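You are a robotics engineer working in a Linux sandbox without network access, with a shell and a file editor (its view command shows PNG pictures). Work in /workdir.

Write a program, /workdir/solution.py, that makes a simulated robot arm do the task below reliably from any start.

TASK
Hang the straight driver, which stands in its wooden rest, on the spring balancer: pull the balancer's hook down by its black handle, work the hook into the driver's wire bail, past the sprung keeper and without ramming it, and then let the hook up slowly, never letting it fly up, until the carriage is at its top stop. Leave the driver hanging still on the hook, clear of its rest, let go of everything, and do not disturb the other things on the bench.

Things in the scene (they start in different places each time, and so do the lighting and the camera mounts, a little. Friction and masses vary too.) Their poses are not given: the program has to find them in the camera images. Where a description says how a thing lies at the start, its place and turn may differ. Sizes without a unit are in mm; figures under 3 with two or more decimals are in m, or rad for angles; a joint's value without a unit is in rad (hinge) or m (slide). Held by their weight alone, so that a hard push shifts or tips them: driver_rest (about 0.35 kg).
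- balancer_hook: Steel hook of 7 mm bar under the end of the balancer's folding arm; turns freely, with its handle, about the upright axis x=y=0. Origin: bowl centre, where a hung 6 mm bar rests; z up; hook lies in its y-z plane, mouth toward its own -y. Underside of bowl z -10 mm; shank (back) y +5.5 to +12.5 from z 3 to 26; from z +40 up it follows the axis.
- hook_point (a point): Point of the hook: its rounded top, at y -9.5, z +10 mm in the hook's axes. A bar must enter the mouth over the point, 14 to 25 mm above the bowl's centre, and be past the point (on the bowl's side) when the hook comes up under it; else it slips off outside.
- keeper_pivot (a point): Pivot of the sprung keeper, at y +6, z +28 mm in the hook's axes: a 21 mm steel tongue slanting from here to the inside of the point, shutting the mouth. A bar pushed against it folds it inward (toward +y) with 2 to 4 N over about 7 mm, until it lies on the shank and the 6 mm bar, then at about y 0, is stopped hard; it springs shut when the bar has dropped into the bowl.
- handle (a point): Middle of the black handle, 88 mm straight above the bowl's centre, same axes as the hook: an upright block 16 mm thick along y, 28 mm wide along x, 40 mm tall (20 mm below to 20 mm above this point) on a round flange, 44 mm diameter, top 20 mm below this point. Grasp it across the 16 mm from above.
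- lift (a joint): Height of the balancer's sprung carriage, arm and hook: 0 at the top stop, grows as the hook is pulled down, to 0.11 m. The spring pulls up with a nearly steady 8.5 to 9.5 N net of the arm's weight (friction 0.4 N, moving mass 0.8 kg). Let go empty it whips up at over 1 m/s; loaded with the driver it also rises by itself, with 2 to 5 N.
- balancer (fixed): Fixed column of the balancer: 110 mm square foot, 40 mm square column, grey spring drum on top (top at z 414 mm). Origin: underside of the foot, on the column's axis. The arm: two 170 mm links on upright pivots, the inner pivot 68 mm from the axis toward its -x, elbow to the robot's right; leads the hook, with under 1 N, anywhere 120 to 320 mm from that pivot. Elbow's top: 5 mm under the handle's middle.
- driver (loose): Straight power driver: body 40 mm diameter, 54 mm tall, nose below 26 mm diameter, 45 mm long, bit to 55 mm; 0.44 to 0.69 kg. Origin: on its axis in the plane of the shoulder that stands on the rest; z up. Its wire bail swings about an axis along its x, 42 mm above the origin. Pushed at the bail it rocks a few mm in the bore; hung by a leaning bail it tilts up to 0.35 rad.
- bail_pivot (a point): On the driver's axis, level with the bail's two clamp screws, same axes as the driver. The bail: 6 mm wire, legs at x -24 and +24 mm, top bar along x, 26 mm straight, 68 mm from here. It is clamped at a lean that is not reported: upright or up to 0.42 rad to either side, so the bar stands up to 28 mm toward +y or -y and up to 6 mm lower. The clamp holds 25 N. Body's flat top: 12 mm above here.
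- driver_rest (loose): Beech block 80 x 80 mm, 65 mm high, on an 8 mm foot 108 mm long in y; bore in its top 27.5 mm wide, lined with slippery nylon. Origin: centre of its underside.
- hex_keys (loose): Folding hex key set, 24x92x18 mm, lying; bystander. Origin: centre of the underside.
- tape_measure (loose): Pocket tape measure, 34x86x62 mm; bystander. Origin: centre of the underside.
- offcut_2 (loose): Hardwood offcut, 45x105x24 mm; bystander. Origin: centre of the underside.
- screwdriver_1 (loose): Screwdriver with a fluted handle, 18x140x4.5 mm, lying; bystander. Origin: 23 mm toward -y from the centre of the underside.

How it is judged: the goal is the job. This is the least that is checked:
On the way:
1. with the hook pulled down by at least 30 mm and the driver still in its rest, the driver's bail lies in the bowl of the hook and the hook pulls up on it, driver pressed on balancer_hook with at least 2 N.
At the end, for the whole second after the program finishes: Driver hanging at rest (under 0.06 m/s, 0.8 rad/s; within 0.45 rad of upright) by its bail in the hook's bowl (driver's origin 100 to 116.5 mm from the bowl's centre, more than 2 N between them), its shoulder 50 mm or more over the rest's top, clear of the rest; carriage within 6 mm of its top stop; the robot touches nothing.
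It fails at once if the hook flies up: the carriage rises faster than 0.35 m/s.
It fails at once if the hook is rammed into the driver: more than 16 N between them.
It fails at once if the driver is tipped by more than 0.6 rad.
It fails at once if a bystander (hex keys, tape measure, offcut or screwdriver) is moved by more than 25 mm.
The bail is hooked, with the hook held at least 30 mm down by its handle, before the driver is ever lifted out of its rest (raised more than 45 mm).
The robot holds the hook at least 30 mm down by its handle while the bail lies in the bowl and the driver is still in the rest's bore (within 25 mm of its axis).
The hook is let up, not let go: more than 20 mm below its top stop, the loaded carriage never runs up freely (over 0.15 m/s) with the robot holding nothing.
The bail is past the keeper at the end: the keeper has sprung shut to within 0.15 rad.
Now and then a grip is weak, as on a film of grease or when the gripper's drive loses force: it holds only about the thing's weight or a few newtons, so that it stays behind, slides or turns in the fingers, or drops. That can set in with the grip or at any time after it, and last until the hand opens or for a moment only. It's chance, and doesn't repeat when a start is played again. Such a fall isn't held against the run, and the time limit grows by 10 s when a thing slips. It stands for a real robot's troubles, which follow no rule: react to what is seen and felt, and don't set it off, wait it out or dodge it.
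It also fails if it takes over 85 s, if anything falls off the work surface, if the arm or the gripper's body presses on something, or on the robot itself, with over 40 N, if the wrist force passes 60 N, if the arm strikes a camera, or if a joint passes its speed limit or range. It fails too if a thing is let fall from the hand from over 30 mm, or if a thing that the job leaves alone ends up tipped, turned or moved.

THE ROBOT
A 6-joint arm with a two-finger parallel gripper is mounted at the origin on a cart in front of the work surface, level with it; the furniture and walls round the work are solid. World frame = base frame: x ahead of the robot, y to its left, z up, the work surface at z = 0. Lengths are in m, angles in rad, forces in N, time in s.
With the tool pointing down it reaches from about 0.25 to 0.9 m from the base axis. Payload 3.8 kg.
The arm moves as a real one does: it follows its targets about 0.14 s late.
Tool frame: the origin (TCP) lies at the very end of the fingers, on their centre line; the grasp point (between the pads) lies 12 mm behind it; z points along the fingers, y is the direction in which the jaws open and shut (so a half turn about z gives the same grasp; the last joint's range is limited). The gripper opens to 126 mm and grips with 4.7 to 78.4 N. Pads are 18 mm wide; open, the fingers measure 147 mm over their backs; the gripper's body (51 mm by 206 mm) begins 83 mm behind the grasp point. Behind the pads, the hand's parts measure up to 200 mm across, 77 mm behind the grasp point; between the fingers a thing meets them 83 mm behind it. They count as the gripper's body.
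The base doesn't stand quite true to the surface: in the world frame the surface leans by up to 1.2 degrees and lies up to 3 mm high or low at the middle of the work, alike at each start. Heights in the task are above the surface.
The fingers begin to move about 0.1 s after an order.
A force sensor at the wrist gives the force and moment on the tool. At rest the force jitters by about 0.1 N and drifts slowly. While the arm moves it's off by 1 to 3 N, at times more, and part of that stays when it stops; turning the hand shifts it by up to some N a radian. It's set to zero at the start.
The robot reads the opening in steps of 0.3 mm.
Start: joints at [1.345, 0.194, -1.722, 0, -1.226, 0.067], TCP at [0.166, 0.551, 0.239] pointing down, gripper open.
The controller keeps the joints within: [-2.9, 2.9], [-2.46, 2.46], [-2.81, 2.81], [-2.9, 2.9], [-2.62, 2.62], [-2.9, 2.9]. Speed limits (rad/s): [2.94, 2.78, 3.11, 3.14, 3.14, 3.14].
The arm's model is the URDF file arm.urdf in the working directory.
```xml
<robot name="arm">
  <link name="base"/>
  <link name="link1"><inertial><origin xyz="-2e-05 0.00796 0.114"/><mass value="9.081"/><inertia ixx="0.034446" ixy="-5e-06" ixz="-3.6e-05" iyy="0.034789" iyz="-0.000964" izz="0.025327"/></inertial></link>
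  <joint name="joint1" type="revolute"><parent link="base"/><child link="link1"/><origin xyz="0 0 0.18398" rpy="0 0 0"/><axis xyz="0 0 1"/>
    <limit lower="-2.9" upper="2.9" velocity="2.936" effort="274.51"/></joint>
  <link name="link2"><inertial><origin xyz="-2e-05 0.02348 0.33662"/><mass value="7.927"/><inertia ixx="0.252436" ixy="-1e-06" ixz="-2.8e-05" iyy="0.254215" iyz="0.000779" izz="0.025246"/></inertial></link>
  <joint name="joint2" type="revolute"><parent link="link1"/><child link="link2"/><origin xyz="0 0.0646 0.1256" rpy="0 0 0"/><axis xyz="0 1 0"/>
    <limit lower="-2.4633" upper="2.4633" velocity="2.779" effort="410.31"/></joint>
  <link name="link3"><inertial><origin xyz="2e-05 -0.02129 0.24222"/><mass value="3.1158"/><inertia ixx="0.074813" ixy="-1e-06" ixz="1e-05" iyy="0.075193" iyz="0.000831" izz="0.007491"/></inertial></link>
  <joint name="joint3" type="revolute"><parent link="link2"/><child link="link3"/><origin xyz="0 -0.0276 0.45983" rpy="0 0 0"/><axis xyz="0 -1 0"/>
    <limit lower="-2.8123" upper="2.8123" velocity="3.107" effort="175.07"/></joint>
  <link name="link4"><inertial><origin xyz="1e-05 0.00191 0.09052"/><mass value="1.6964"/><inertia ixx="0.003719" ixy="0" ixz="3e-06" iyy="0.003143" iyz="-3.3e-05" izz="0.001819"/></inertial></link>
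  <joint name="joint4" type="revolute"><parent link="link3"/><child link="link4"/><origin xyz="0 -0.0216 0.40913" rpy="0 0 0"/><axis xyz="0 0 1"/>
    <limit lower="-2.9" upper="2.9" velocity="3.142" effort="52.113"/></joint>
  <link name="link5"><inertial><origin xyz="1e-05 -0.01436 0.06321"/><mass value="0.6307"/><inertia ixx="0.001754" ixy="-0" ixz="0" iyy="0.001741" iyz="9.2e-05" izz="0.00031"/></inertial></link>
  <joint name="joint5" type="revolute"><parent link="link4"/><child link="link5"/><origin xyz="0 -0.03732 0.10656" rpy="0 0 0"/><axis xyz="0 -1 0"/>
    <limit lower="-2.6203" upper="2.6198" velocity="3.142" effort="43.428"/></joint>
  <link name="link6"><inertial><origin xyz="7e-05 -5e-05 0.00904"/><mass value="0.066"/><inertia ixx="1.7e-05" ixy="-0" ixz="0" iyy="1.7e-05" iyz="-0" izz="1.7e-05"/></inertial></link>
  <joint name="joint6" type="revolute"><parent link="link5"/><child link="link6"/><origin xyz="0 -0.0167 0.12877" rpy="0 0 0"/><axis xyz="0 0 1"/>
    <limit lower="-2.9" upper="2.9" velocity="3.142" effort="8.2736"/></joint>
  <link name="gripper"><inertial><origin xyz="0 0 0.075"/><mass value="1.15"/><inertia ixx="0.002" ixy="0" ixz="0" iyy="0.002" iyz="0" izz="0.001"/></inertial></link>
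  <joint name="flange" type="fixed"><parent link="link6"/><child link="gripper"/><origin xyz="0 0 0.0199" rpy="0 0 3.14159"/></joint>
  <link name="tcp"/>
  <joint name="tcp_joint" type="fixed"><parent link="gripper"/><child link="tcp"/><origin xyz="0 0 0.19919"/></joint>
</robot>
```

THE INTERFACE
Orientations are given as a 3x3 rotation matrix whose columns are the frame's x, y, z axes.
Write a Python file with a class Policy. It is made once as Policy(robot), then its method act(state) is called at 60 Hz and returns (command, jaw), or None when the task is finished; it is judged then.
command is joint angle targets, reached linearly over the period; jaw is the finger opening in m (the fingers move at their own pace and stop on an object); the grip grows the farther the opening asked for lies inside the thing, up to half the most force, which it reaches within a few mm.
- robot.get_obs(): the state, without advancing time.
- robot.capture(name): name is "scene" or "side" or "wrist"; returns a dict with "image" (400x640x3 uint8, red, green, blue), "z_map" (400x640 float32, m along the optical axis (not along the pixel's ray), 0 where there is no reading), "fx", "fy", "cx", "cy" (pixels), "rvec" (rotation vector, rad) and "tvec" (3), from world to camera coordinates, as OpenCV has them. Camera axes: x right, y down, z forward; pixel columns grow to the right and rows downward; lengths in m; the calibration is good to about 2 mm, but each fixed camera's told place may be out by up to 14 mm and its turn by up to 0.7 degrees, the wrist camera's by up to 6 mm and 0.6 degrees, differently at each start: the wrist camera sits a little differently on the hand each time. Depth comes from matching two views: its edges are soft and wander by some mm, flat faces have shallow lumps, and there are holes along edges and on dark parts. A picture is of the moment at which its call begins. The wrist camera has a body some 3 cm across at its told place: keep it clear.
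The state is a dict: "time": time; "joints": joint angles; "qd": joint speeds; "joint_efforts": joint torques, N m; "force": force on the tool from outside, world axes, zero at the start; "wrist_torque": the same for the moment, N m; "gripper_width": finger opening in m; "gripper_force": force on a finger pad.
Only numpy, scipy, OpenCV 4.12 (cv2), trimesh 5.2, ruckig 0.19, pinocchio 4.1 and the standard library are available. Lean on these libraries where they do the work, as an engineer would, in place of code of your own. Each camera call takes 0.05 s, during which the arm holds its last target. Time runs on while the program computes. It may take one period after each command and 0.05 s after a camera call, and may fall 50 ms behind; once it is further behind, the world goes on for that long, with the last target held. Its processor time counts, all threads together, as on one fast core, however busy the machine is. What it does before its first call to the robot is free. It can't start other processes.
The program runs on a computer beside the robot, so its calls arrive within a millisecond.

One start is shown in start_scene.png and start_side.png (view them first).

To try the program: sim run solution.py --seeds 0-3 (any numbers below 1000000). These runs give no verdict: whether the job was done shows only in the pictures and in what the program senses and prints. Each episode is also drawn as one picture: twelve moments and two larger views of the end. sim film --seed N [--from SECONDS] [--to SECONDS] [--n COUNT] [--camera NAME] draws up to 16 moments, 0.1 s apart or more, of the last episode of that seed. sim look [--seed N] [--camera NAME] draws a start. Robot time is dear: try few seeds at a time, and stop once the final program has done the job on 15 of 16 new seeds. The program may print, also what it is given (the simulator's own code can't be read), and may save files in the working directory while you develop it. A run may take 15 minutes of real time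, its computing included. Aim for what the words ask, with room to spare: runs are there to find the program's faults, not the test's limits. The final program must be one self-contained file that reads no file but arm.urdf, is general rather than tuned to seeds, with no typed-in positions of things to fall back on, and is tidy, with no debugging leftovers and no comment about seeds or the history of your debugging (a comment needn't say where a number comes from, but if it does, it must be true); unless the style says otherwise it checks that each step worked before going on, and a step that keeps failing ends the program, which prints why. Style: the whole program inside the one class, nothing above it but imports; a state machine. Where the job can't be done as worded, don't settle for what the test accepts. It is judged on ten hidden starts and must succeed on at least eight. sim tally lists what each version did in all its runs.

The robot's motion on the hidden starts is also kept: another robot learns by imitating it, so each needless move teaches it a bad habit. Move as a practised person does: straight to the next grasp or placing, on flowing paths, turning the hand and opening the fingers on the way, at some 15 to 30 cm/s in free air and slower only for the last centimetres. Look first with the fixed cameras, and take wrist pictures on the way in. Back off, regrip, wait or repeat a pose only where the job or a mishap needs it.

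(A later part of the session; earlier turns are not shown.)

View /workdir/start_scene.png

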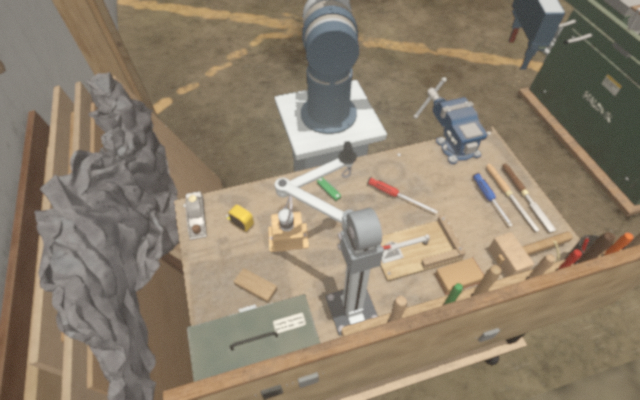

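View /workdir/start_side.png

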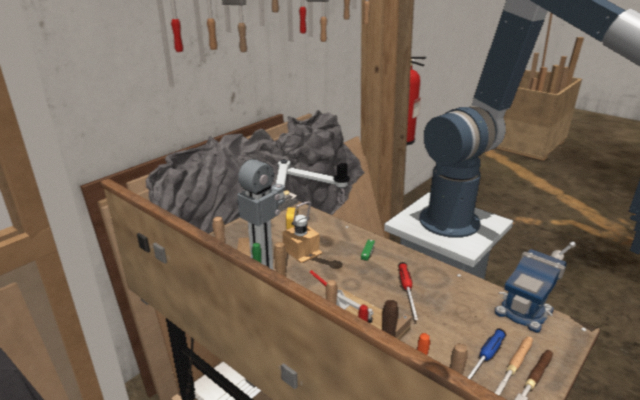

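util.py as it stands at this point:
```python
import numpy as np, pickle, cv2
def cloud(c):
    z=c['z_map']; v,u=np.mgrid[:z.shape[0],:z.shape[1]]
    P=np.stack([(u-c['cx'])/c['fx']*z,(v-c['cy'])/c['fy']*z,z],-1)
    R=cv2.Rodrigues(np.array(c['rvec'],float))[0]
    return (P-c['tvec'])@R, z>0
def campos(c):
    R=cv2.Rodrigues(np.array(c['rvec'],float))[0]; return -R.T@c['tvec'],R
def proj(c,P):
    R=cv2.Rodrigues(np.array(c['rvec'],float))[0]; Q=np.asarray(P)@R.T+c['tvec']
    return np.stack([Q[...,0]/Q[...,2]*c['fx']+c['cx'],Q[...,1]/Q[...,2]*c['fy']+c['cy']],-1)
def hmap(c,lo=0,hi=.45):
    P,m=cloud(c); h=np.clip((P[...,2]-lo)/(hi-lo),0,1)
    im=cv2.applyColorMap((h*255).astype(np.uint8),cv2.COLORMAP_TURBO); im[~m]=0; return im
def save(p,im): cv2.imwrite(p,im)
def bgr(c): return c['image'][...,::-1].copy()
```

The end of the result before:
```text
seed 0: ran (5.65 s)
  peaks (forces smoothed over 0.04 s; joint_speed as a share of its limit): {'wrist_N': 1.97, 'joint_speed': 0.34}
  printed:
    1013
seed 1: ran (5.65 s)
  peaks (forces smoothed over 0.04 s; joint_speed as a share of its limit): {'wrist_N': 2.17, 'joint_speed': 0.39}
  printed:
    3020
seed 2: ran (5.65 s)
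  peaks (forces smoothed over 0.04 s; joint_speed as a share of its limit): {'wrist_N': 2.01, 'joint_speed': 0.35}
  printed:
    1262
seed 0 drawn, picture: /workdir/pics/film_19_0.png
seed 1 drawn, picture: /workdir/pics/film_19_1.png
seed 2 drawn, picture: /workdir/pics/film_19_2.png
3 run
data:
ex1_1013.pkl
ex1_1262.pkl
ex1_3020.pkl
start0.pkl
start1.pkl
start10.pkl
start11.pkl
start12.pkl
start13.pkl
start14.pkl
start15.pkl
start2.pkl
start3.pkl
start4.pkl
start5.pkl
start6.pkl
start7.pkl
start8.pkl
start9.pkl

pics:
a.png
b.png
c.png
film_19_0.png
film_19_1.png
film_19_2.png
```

```bash
cd /workdir; python - <<'E'
from util import *
import pinocchio as pin
m=pin.buildModelFromUrdf('arm.urdf');D=m.createData()
def fk(q):
    pin.framesForwardKinematics(m,D,q);return D.oMf[m.getFrameId('tcp')].copy()
np.set_printoptions(precision=4,suppress=True,linewidth=200)
for tag,o in((1013,'a'),(1262,'b')):
    log,pics=pickle.load(open(f'data/ex1_{tag}.pkl','rb'))
    t=[]
    for c in pics[2:]:
        T=fk(c['st']['joints']);p,R=campos(c)
        print(round(c['st']['time'],3),T.translation,T.rotation.T@(p-T.translation),cv2.Rodrigues(T.rotation.T@R.T)[0].ravel(),c['st']['force'])
        t.append(np.vstack([bgr(c)[:300],hmap(c,0,.4)[:300]]))
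    save(f'pics/{o}.png',np.vstack([np.hstack(t[2:5]),np.hstack(t[5:8])]))
    print('err',fk(log[-1][1]).translation-fk(log[-1][0]['joints']).translation, log[-1][1]-log[-1][0]['joints'])
print(np.diff([l[0]['time'] for l in log])[95:130])
E
```

View /workdir/pics/a.png

View /workdir/pics/b.png

View /workdir/pics/film_19_0.png

```text
0.1 [0.1659 0.5505 0.2381] [ 0.0775 -0.0016 -0.1803] [-0.2054 -0.2064  1.5595] [-0.0424 -0.0596  0.074 ]
1.833 [0.3161 0.2295 0.3923] [ 0.0775 -0.0016 -0.1803] [-0.2054 -0.2064  1.5595] [0.7267 0.4769 0.5581]
2.217 [0.3606 0.1056 0.412 ] [ 0.0775 -0.0016 -0.1803] [-0.2054 -0.2064  1.5595] [-0.8589 -1.8203  0.4035]
2.6 [0.3934 0.0063 0.4187] [ 0.0775 -0.0016 -0.1803] [-0.2054 -0.2064  1.5595] [-0.5087 -2.3157 -0.1144]
2.983 [ 0.415  -0.0541  0.4053] [ 0.0775 -0.0016 -0.1803] [-0.2054 -0.2064  1.5595] [ 0.5272 -2.0862  0.5408]
3.367 [ 0.4323 -0.0784  0.3862] [ 0.0775 -0.0016 -0.1803] [-0.2054 -0.2064  1.5595] [ 0.8957 -1.8146  0.2963]
3.75 [ 0.4321 -0.0824  0.3673] [ 0.0775 -0.0016 -0.1803] [-0.2054 -0.2064  1.5595] [ 0.77   -0.7108 -0.5   ]
4.3 [ 0.4322 -0.0826  0.3652] [ 0.0775 -0.0016 -0.1803] [-0.2054 -0.2063  1.5595] [ 0.7401 -0.7463  0.0442]
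err [-0.0001 -0.     -0.0002] [-0.      0.0002 -0.0002 -0.0001  0.     -0.    ]
0.1 [0.1659 0.5505 0.2381] [ 0.0775 -0.0016 -0.1803] [-0.2054 -0.2064  1.5595] [ 0.0858  0.0483 -0.3123]
1.833 [0.3223 0.2258 0.392 ] [ 0.0775 -0.0016 -0.1803] [-0.2054 -0.2064  1.5595] [ 1.6337  0.1399 -0.7007]
2.217 [0.3702 0.1001 0.4134] [ 0.0775 -0.0016 -0.1803] [-0.2054 -0.2064  1.5595] [-0.0321  0.9966 -1.3037]
2.6 [ 0.406  -0.0008  0.4188] [ 0.0775 -0.0016 -0.1803] [-0.2054 -0.2064  1.5595] [-0.1073 -0.2927  0.4383]
2.983 [ 0.4298 -0.0623  0.4055] [ 0.0775 -0.0016 -0.1803] [-0.2054 -0.2064  1.5595] [-0.3217 -0.6301  0.3282]
3.367 [ 0.4478 -0.0871  0.3862] [ 0.0775 -0.0016 -0.1803] [-0.2054 -0.2064  1.5595] [-0.1214 -0.9488  0.7212]
3.75 [ 0.4477 -0.0912  0.3673] [ 0.0775 -0.0016 -0.1803] [-0.2054 -0.2064  1.5595] [-0.512  -0.0972  0.2656]
4.3 [ 0.4478 -0.0914  0.3652] [ 0.0775 -0.0016 -0.1803] [-0.2054 -0.2064  1.5595] [-0.1935 -0.3109  0.2418]
err [-0.0001 -0.     -0.0002] [-0.      0.0002 -0.0003 -0.0001  0.     -0.    ]
[0.0167 0.0167 0.0166 0.0167 0.0167 0.0166 0.0667 0.0167 0.0166 0.0167 0.0167 0.0166 0.0167 0.0167 0.0166 0.0167 0.0167 0.0166 0.0167 0.0167 0.0166 0.0167 0.0167 0.0166 0.0167 0.0167 0.0666 0.0167
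 0.0167 0.0166 0.0167 0.0167 0.0166 0.0167 0.0167]
```

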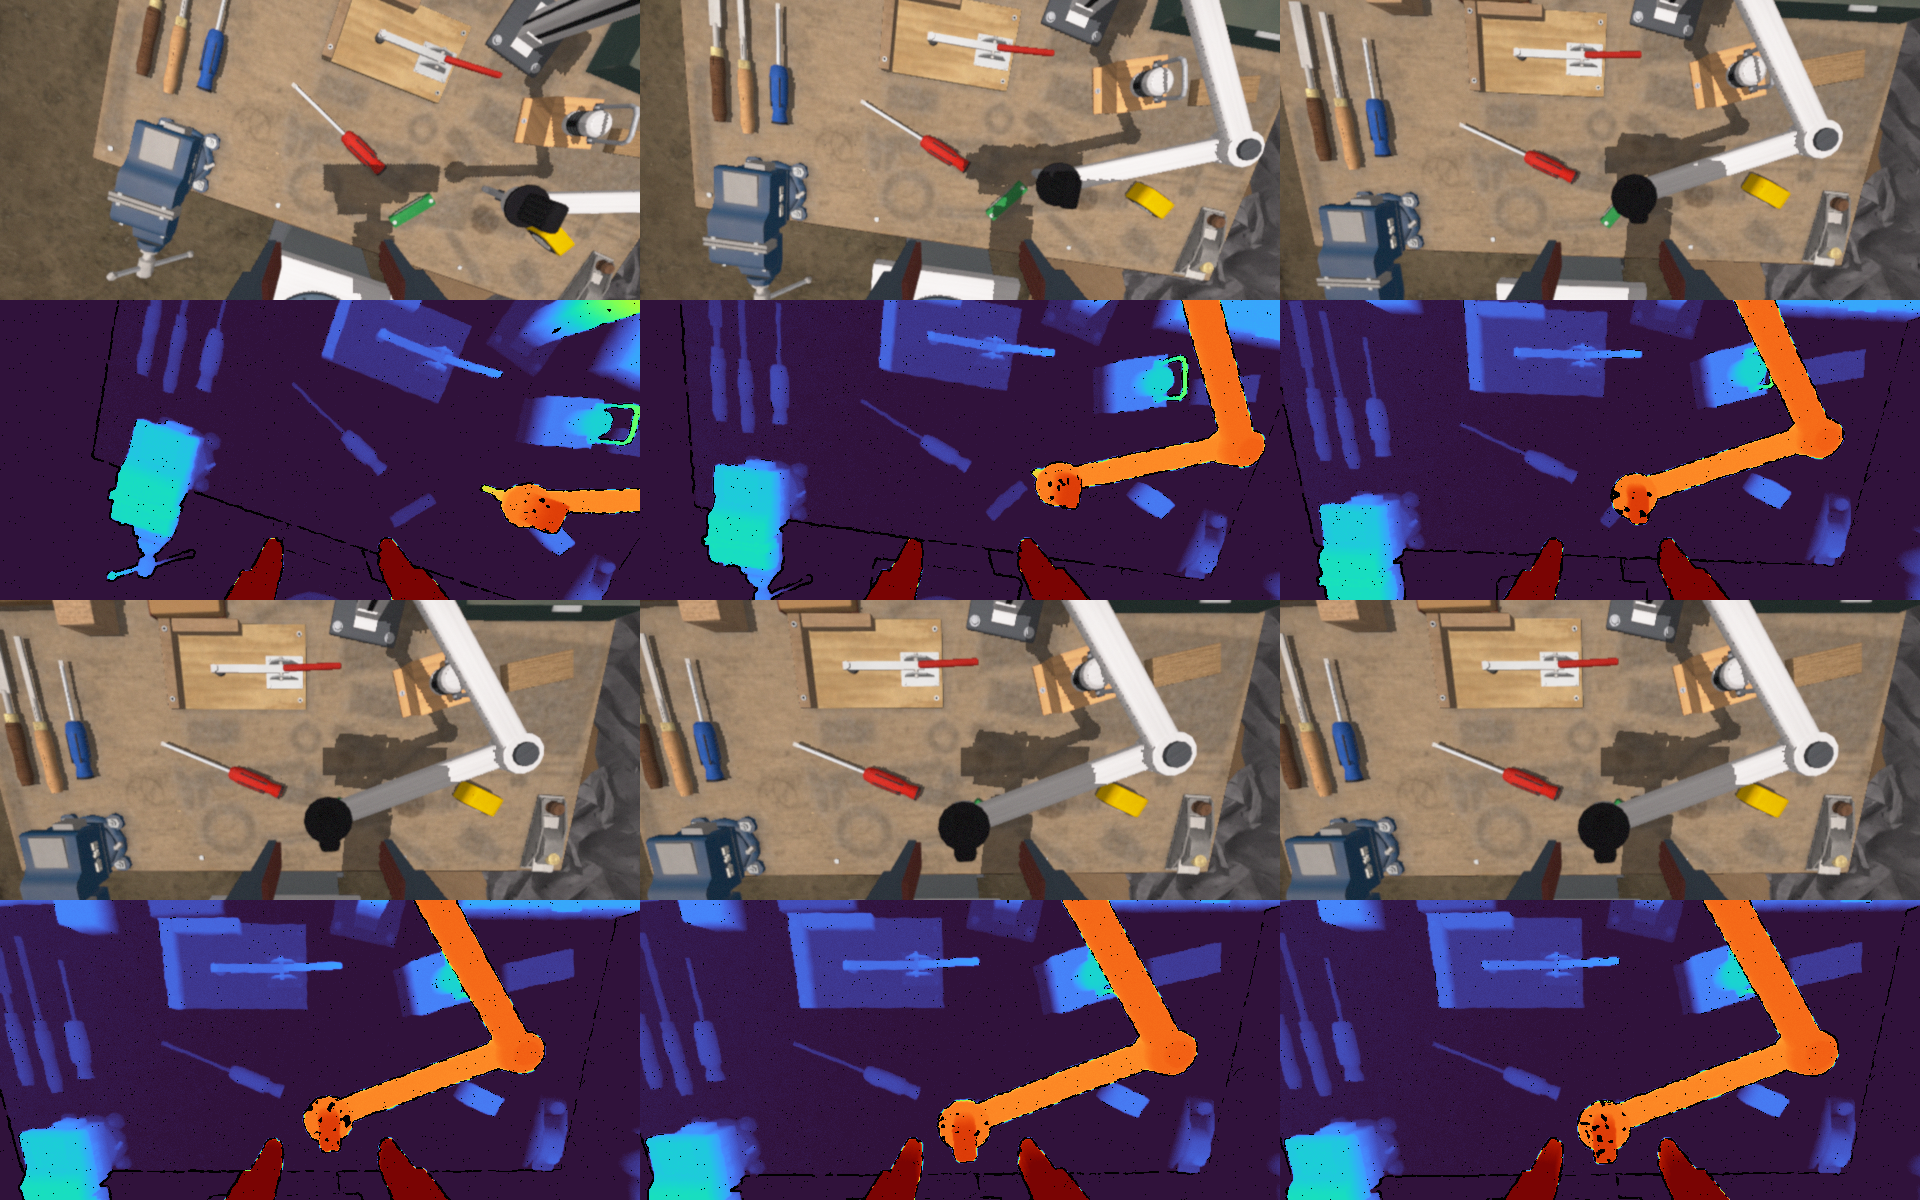

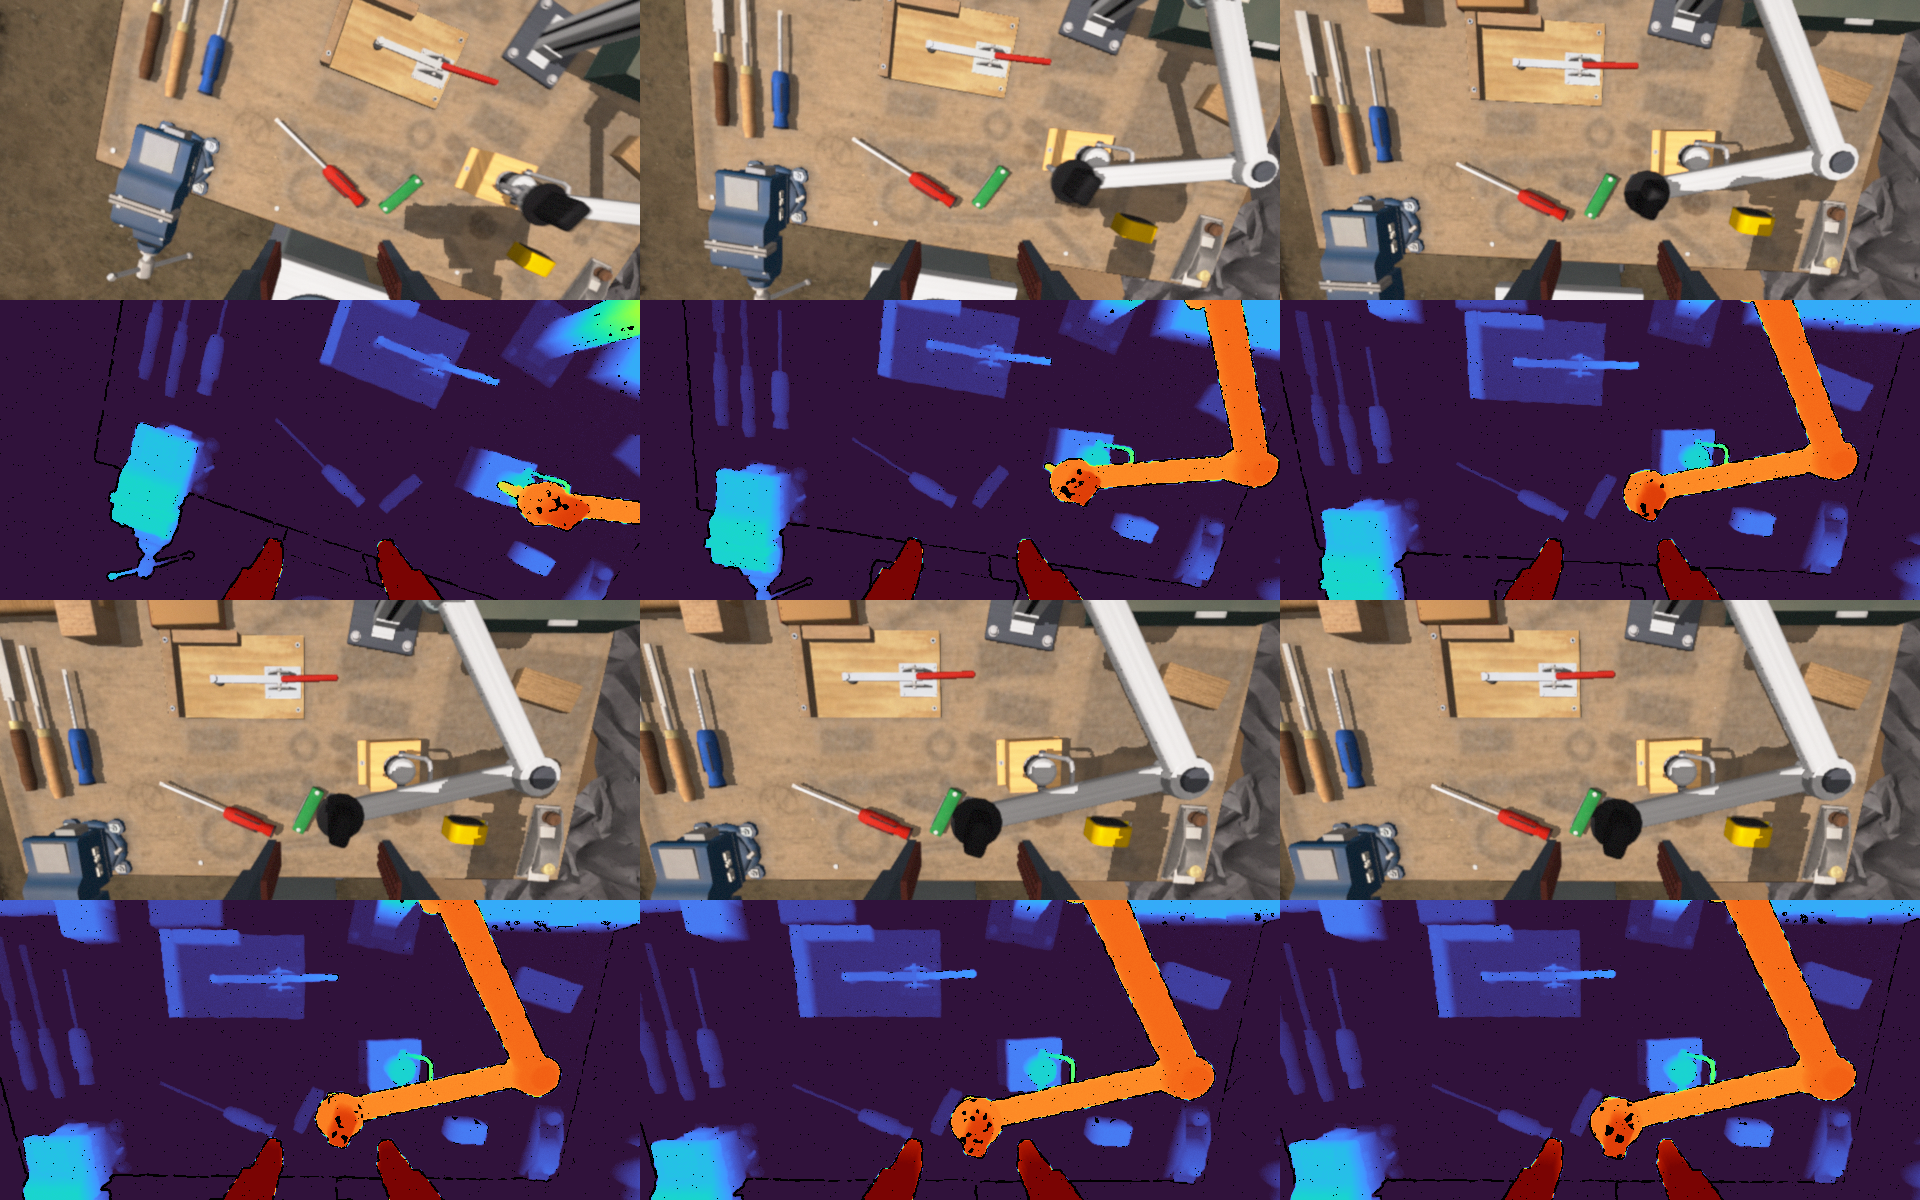

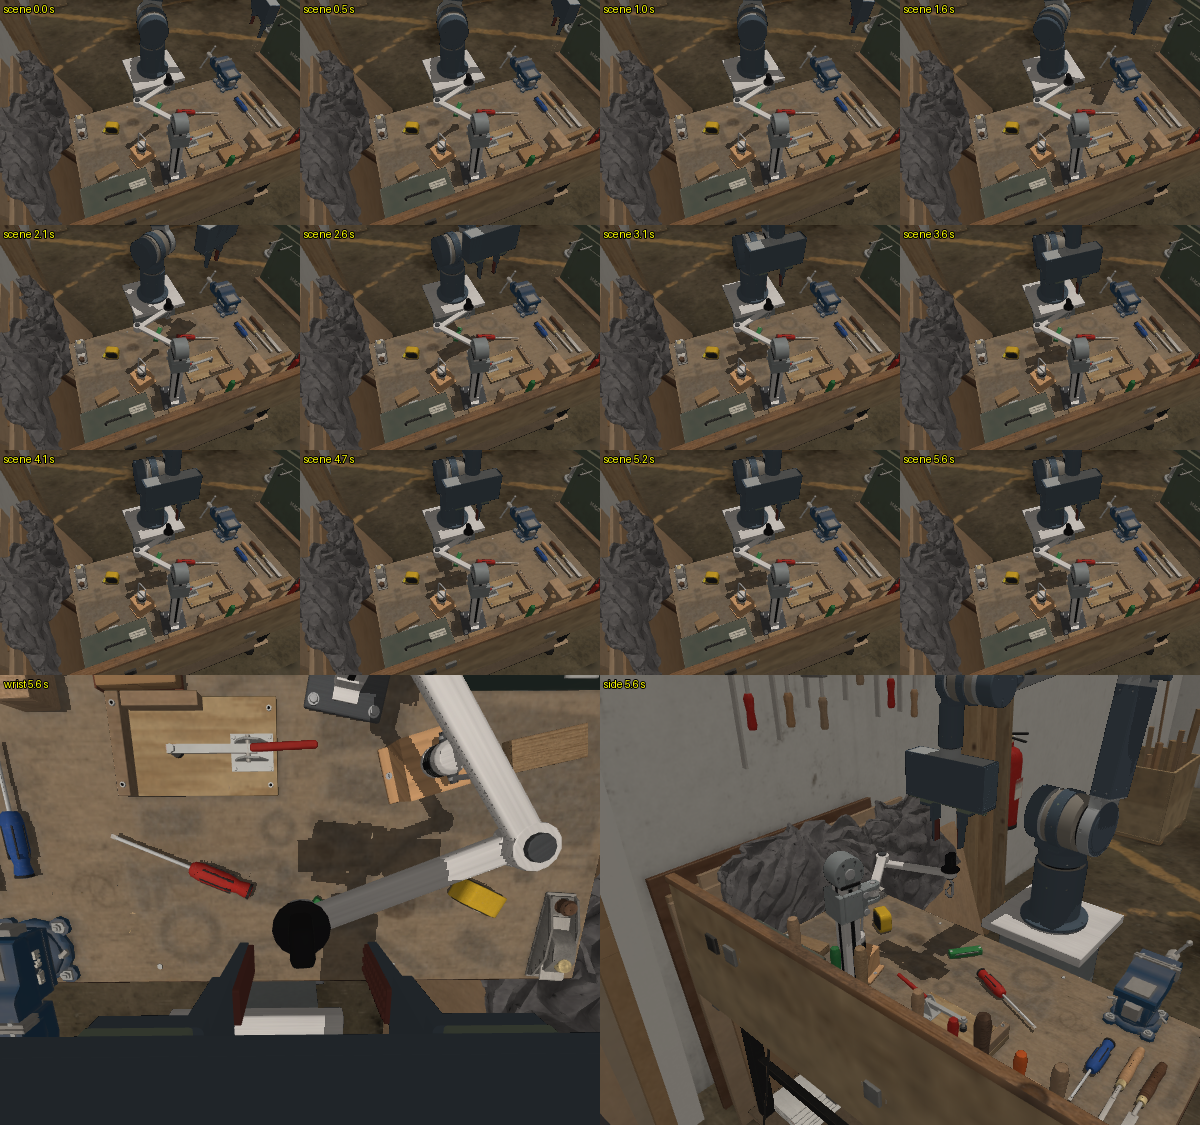

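```bash
cd /workdir; cat >> util.py <<'E'
import pinocchio as pin
_m=pin.buildModelFromUrdf('arm.urdf');_D=_m.createData()
def fk(q):
    pin.framesForwardKinematics(_m,_D,np.array(q));return _D.oMf[_m.getFrameId('tcp')].copy()
np.set_printoptions(precision=4,suppress=True,linewidth=200)
def scat(X,Y,xr,yr,size=(600,400),col=(255,255,255),im=None,grid=.01):
    W,H=size
    f=lambda x:(x-xr[0])/(xr[1]-xr[0])*W; g=lambda y:H-(y-yr[0])/(yr[1]-yr[0])*H
    if im is None:
        im=np.zeros((H,W,3),np.uint8)
        gx,gy=grid if isinstance(grid,tuple) else (grid,grid)
        for x in np.arange(np.ceil(xr[0]/gx),xr[1]/gx)*gx: cv2.line(im,(int(f(x)),0),(int(f(x)),H),(60,60,60)); cv2.putText(im,f'{x:.3g}' if abs(x)>1e-9 else '0',(int(f(x)),H-4),0,.3,(0,255,255))
        for y in np.arange(np.ceil(yr[0]/gy),yr[1]/gy)*gy: cv2.line(im,(0,int(g(y))),(W,int(g(y))),(60,60,60)); cv2.putText(im,f'{y:.3g}' if abs(y)>1e-9 else '0',(0,int(g(y))),0,.3,(0,255,255))
    u=f(np.asarray(X)).astype(int);v=g(np.asarray(Y)).astype(int);s=(u>=0)&(u<W-1)&(v>=0)&(v<H-1)
    col=np.asarray(col); col=col[s] if col.ndim>1 else col
    im[v[s],u[s]]=col; im[v[s]+1,u[s]]=col;im[v[s],u[s]+1]=col
    return im
E
python - <<'E'
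from util import *
rows=[]
for tag in(1013,1262,3020):
    log,pics=pickle.load(open(f'data/ex1_{tag}.pkl','rb'))
    c=pics[-1];T=fk(c['st']['joints']);P,ok=cloud(c);Q=(P[ok]-T.translation)@T.rotation; col=np.clip(bgr(c)[ok].astype(int)*3,0,255)
    s=(Q[:,2]<.01);Q=Q[s];col=col[s]; print(c['st']['gripper_width'])
    a=scat(Q[:,1],-Q[:,2],(-.08,.08),(-.01,.15),(640,640),col)
    b=scat(Q[:,0],-Q[:,2],(-.04,.04),(-.01,.15),(320,640),col)
    s=Q[:,2]>-.04
    e=scat(Q[s,1],Q[s,0],(-.06,.06),(-.04,.04),(960,640),col[s])
    rows.append(np.hstack([a,b,e]))
save('pics/a.png',np.vstack(rows))
save('pics/b.png',np.vstack([cv2.resize(np.clip(f(c)[190:310,200:440].astype(int)*k,0,255).astype(np.uint8),None,fx=5,fy=5,interpolation=0) for f,k in((bgr,2),(lambda c:hmap(c,.3,.48),1))]))
E
```

View /workdir/pics/a.png

View /workdir/pics/b.png

```text
0.05985
0.05985
0.05985
```

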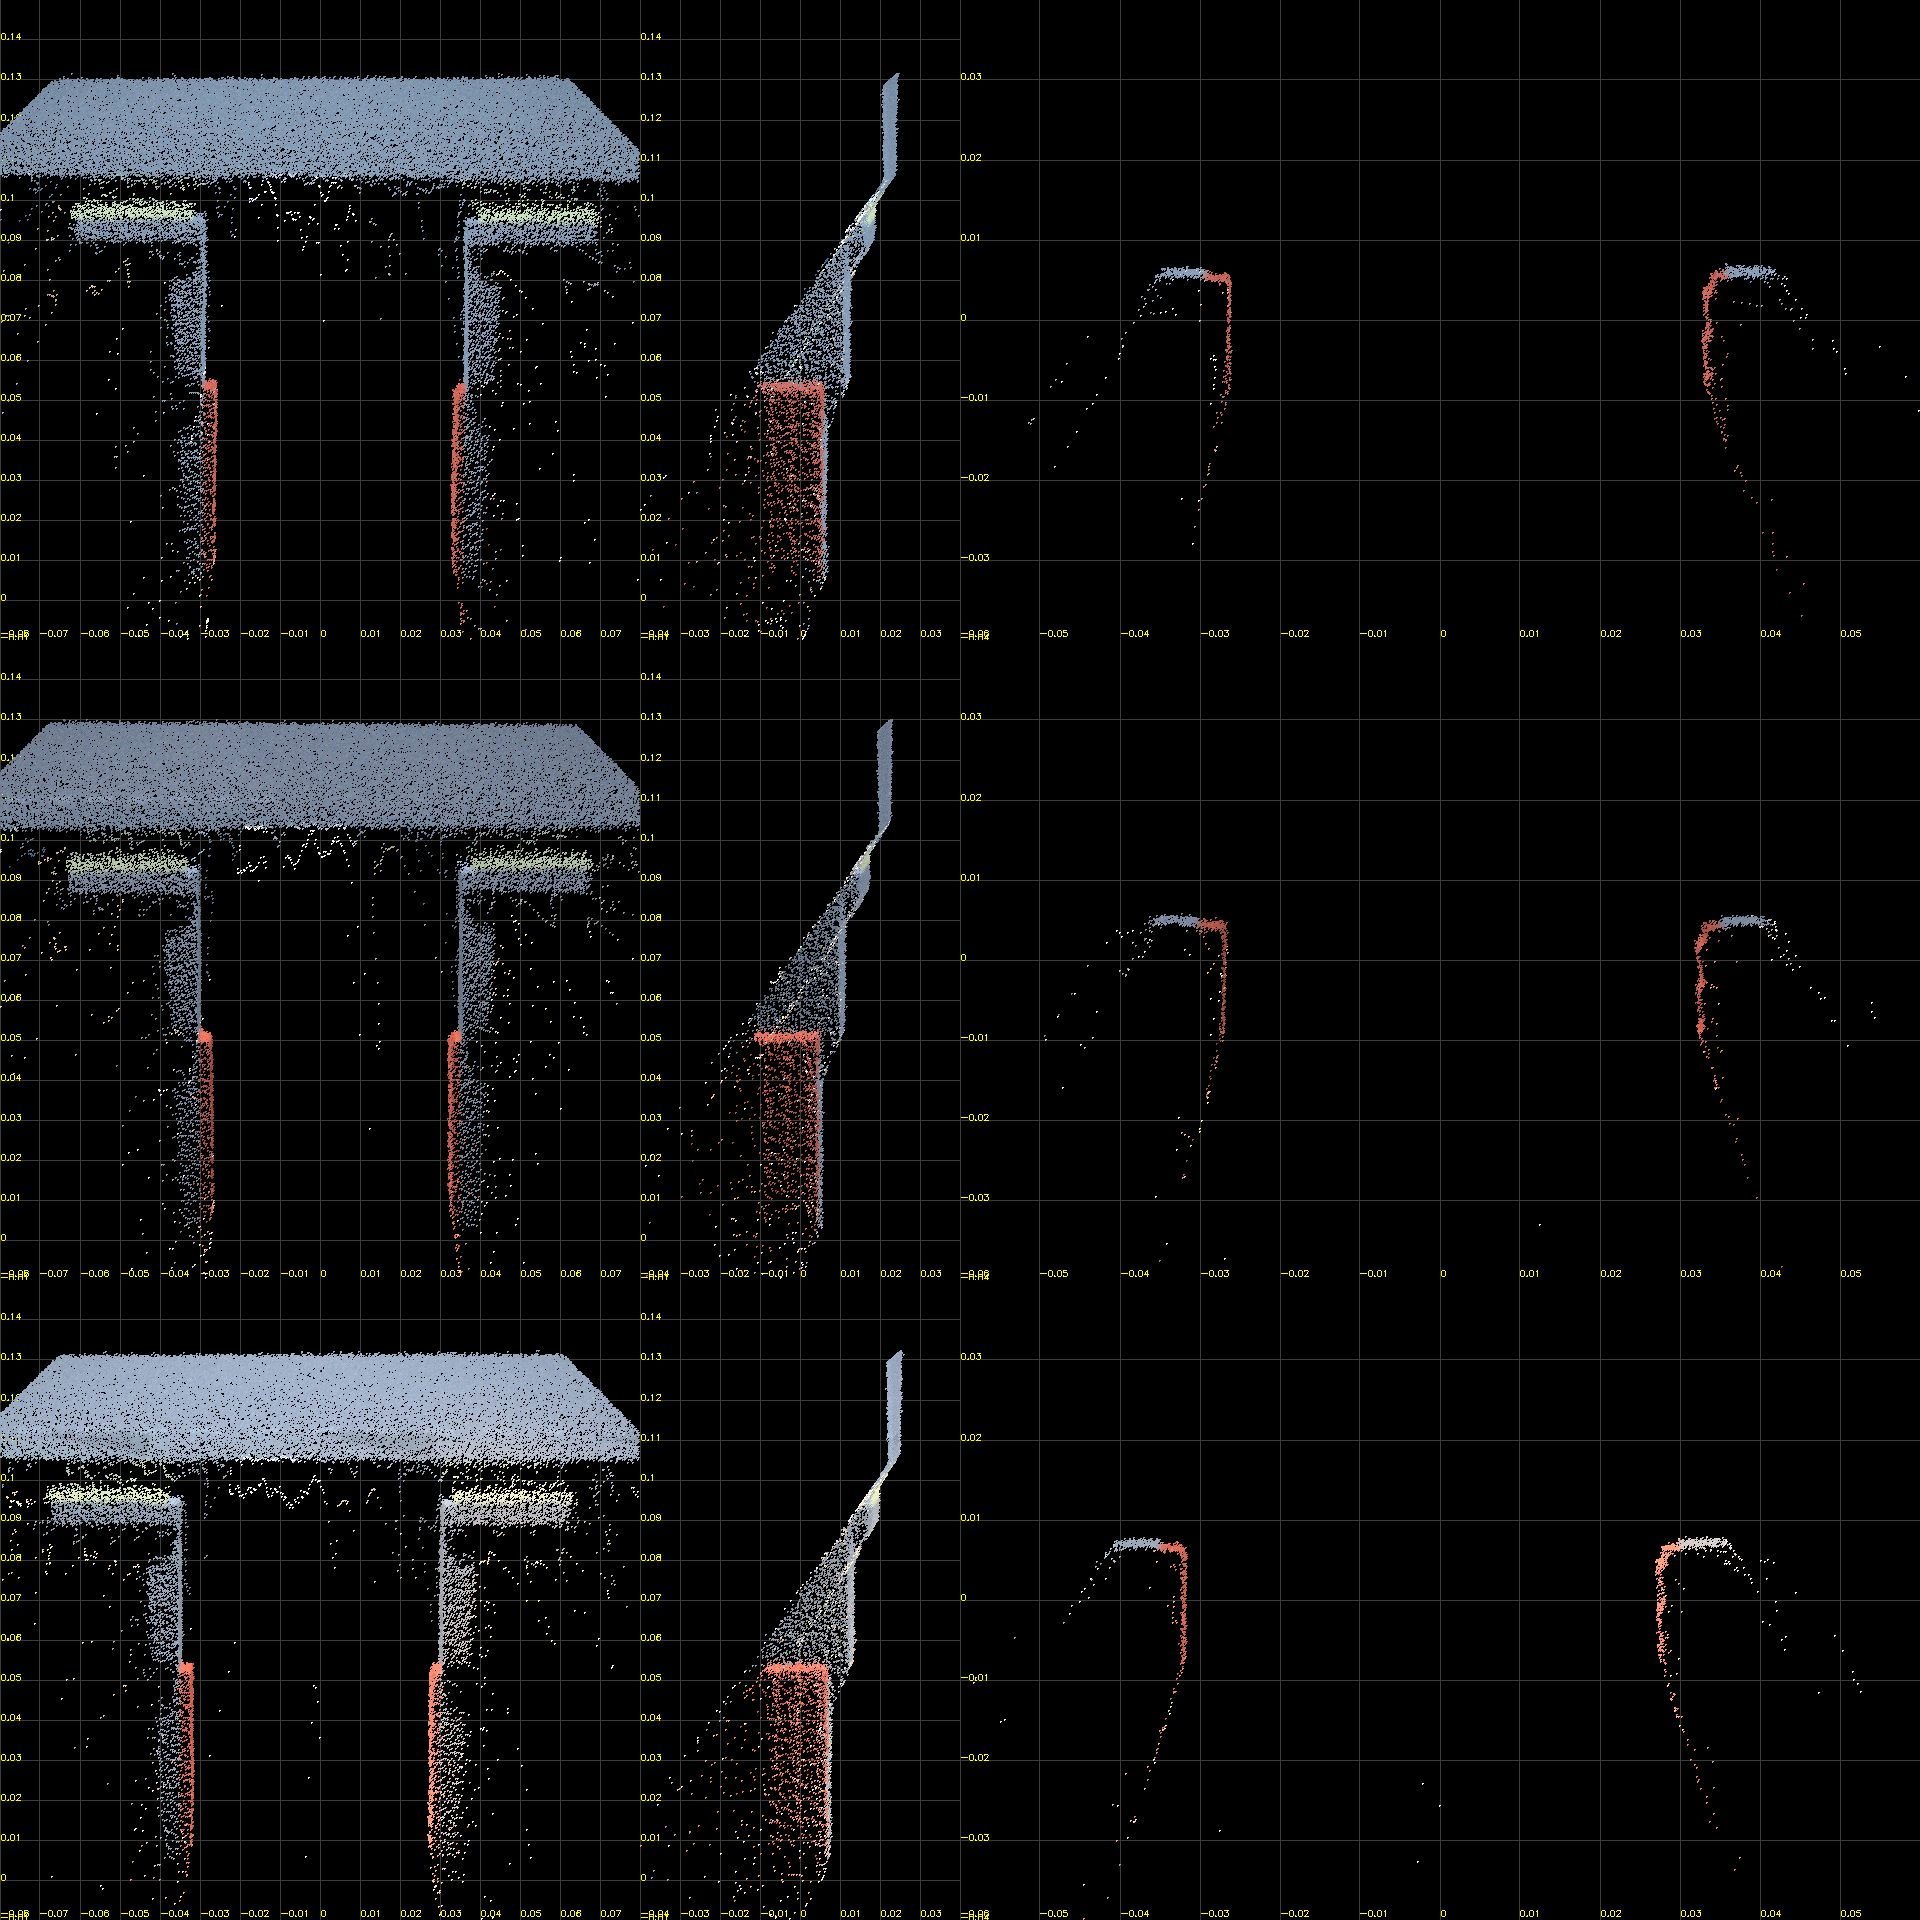

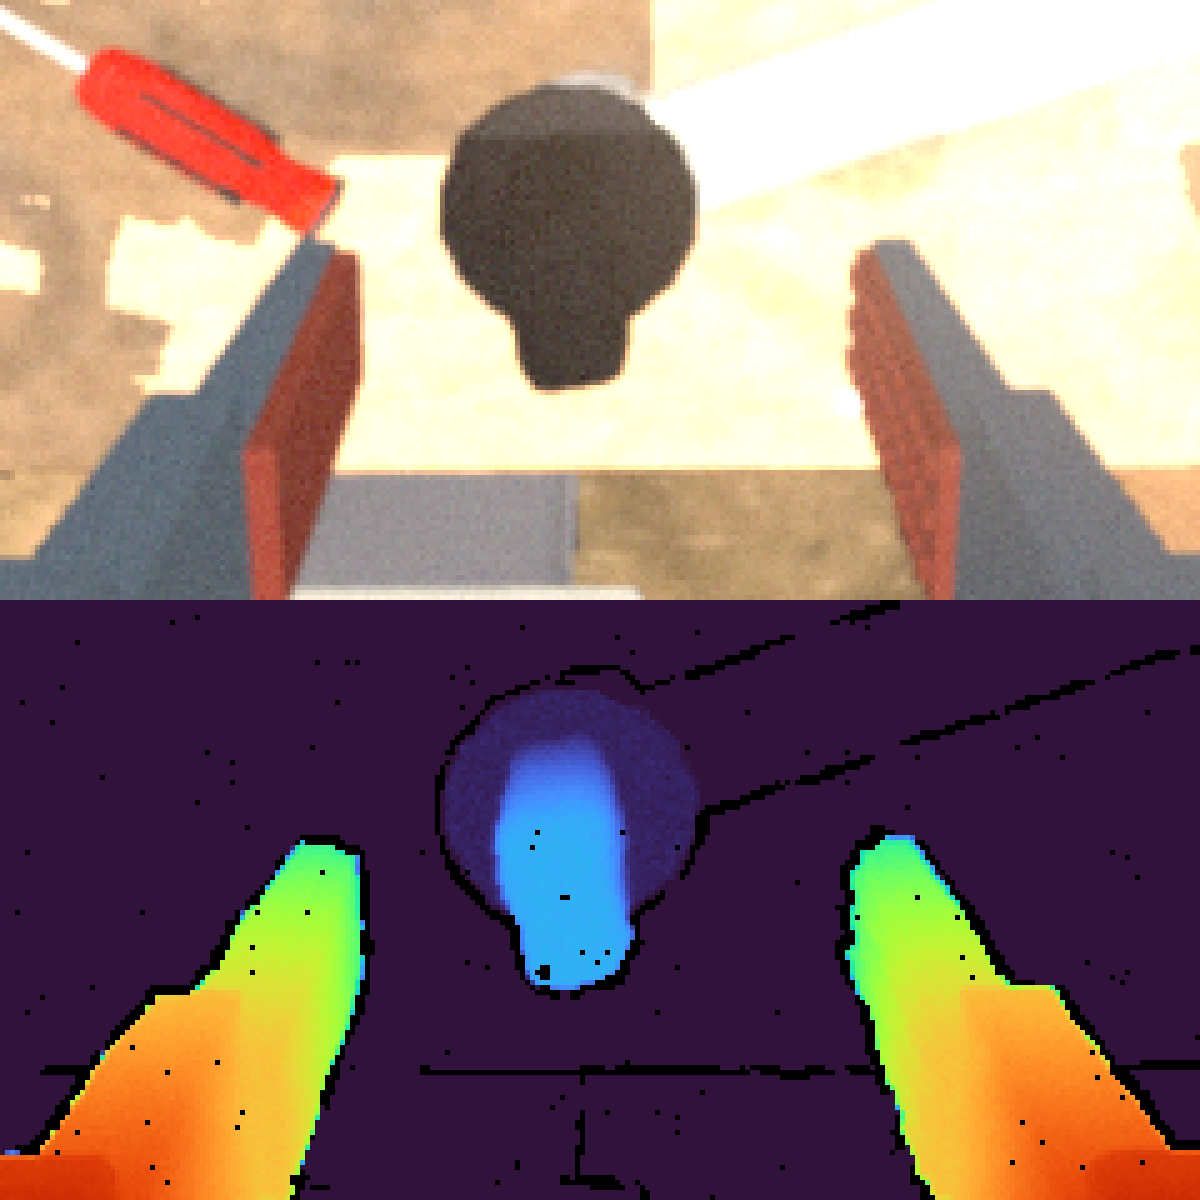

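```bash
cd /workdir; python - <<'E'
from util import *
rows=[]
for tag in(1013,1262,3020):
    log,pics=pickle.load(open(f'data/ex1_{tag}.pkl','rb'))
    P,ok=cloud(pics[-1]);P=P[ok];s=(P[:,2]>.33)&(P[:,2]<.352);h=np.median(P[s],0);top=np.percentile(P[s,2],70);print(h,top)
    row=[]
    for c in pics[3:6]:
        P,ok=cloud(c);P=P[ok]-[h[0],h[1],top-.108]; s=np.hypot(P[:,0],P[:,1])<.035
        row.append(scat(P[s,1],P[s,2],(-.035,.035),(-.02,.12),(300,600)))
    for j in(4,5):
        P,ok=cloud(pics[j]);P=P[ok];s=(P[:,2]>.11)&(P[:,2]<.125)&(P[:,1]<-.1)&(P[:,1]>-.4)&(P[:,0]<.62)&(P[:,0]>.3);d=np.median(P[s],0);print(' ',d)
        P=P-[d[0],d[1],0];s=np.hypot(P[:,0],P[:,1])<.05
        row.append(scat(P[s,0],P[s,2],(-.035,.035),(.05,.19),(300,600)))
        if j==4: row.append(scat(P[s,1],P[s,2],(-.035,.035),(.05,.19),(300,600)))
    rows.append(np.hstack(row))
save('pics/a.png',np.vstack(rows))
E
```

View /workdir/pics/a.png

```text
[ 0.4243 -0.083   0.3412] 0.34172143938489263
  [ 0.5668 -0.2531  0.1156]
  [ 0.5661 -0.2533  0.1166]
[ 0.4416 -0.1007  0.3389] 0.3395134738866208
  [ 0.4643 -0.1993  0.1166]
  [ 0.4592 -0.2017  0.1173]
[ 0.4429 -0.138   0.3413] 0.34185501427871007
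  [ 0.4406 -0.3594  0.119 ]
  [ 0.4391 -0.3529  0.1183]
```

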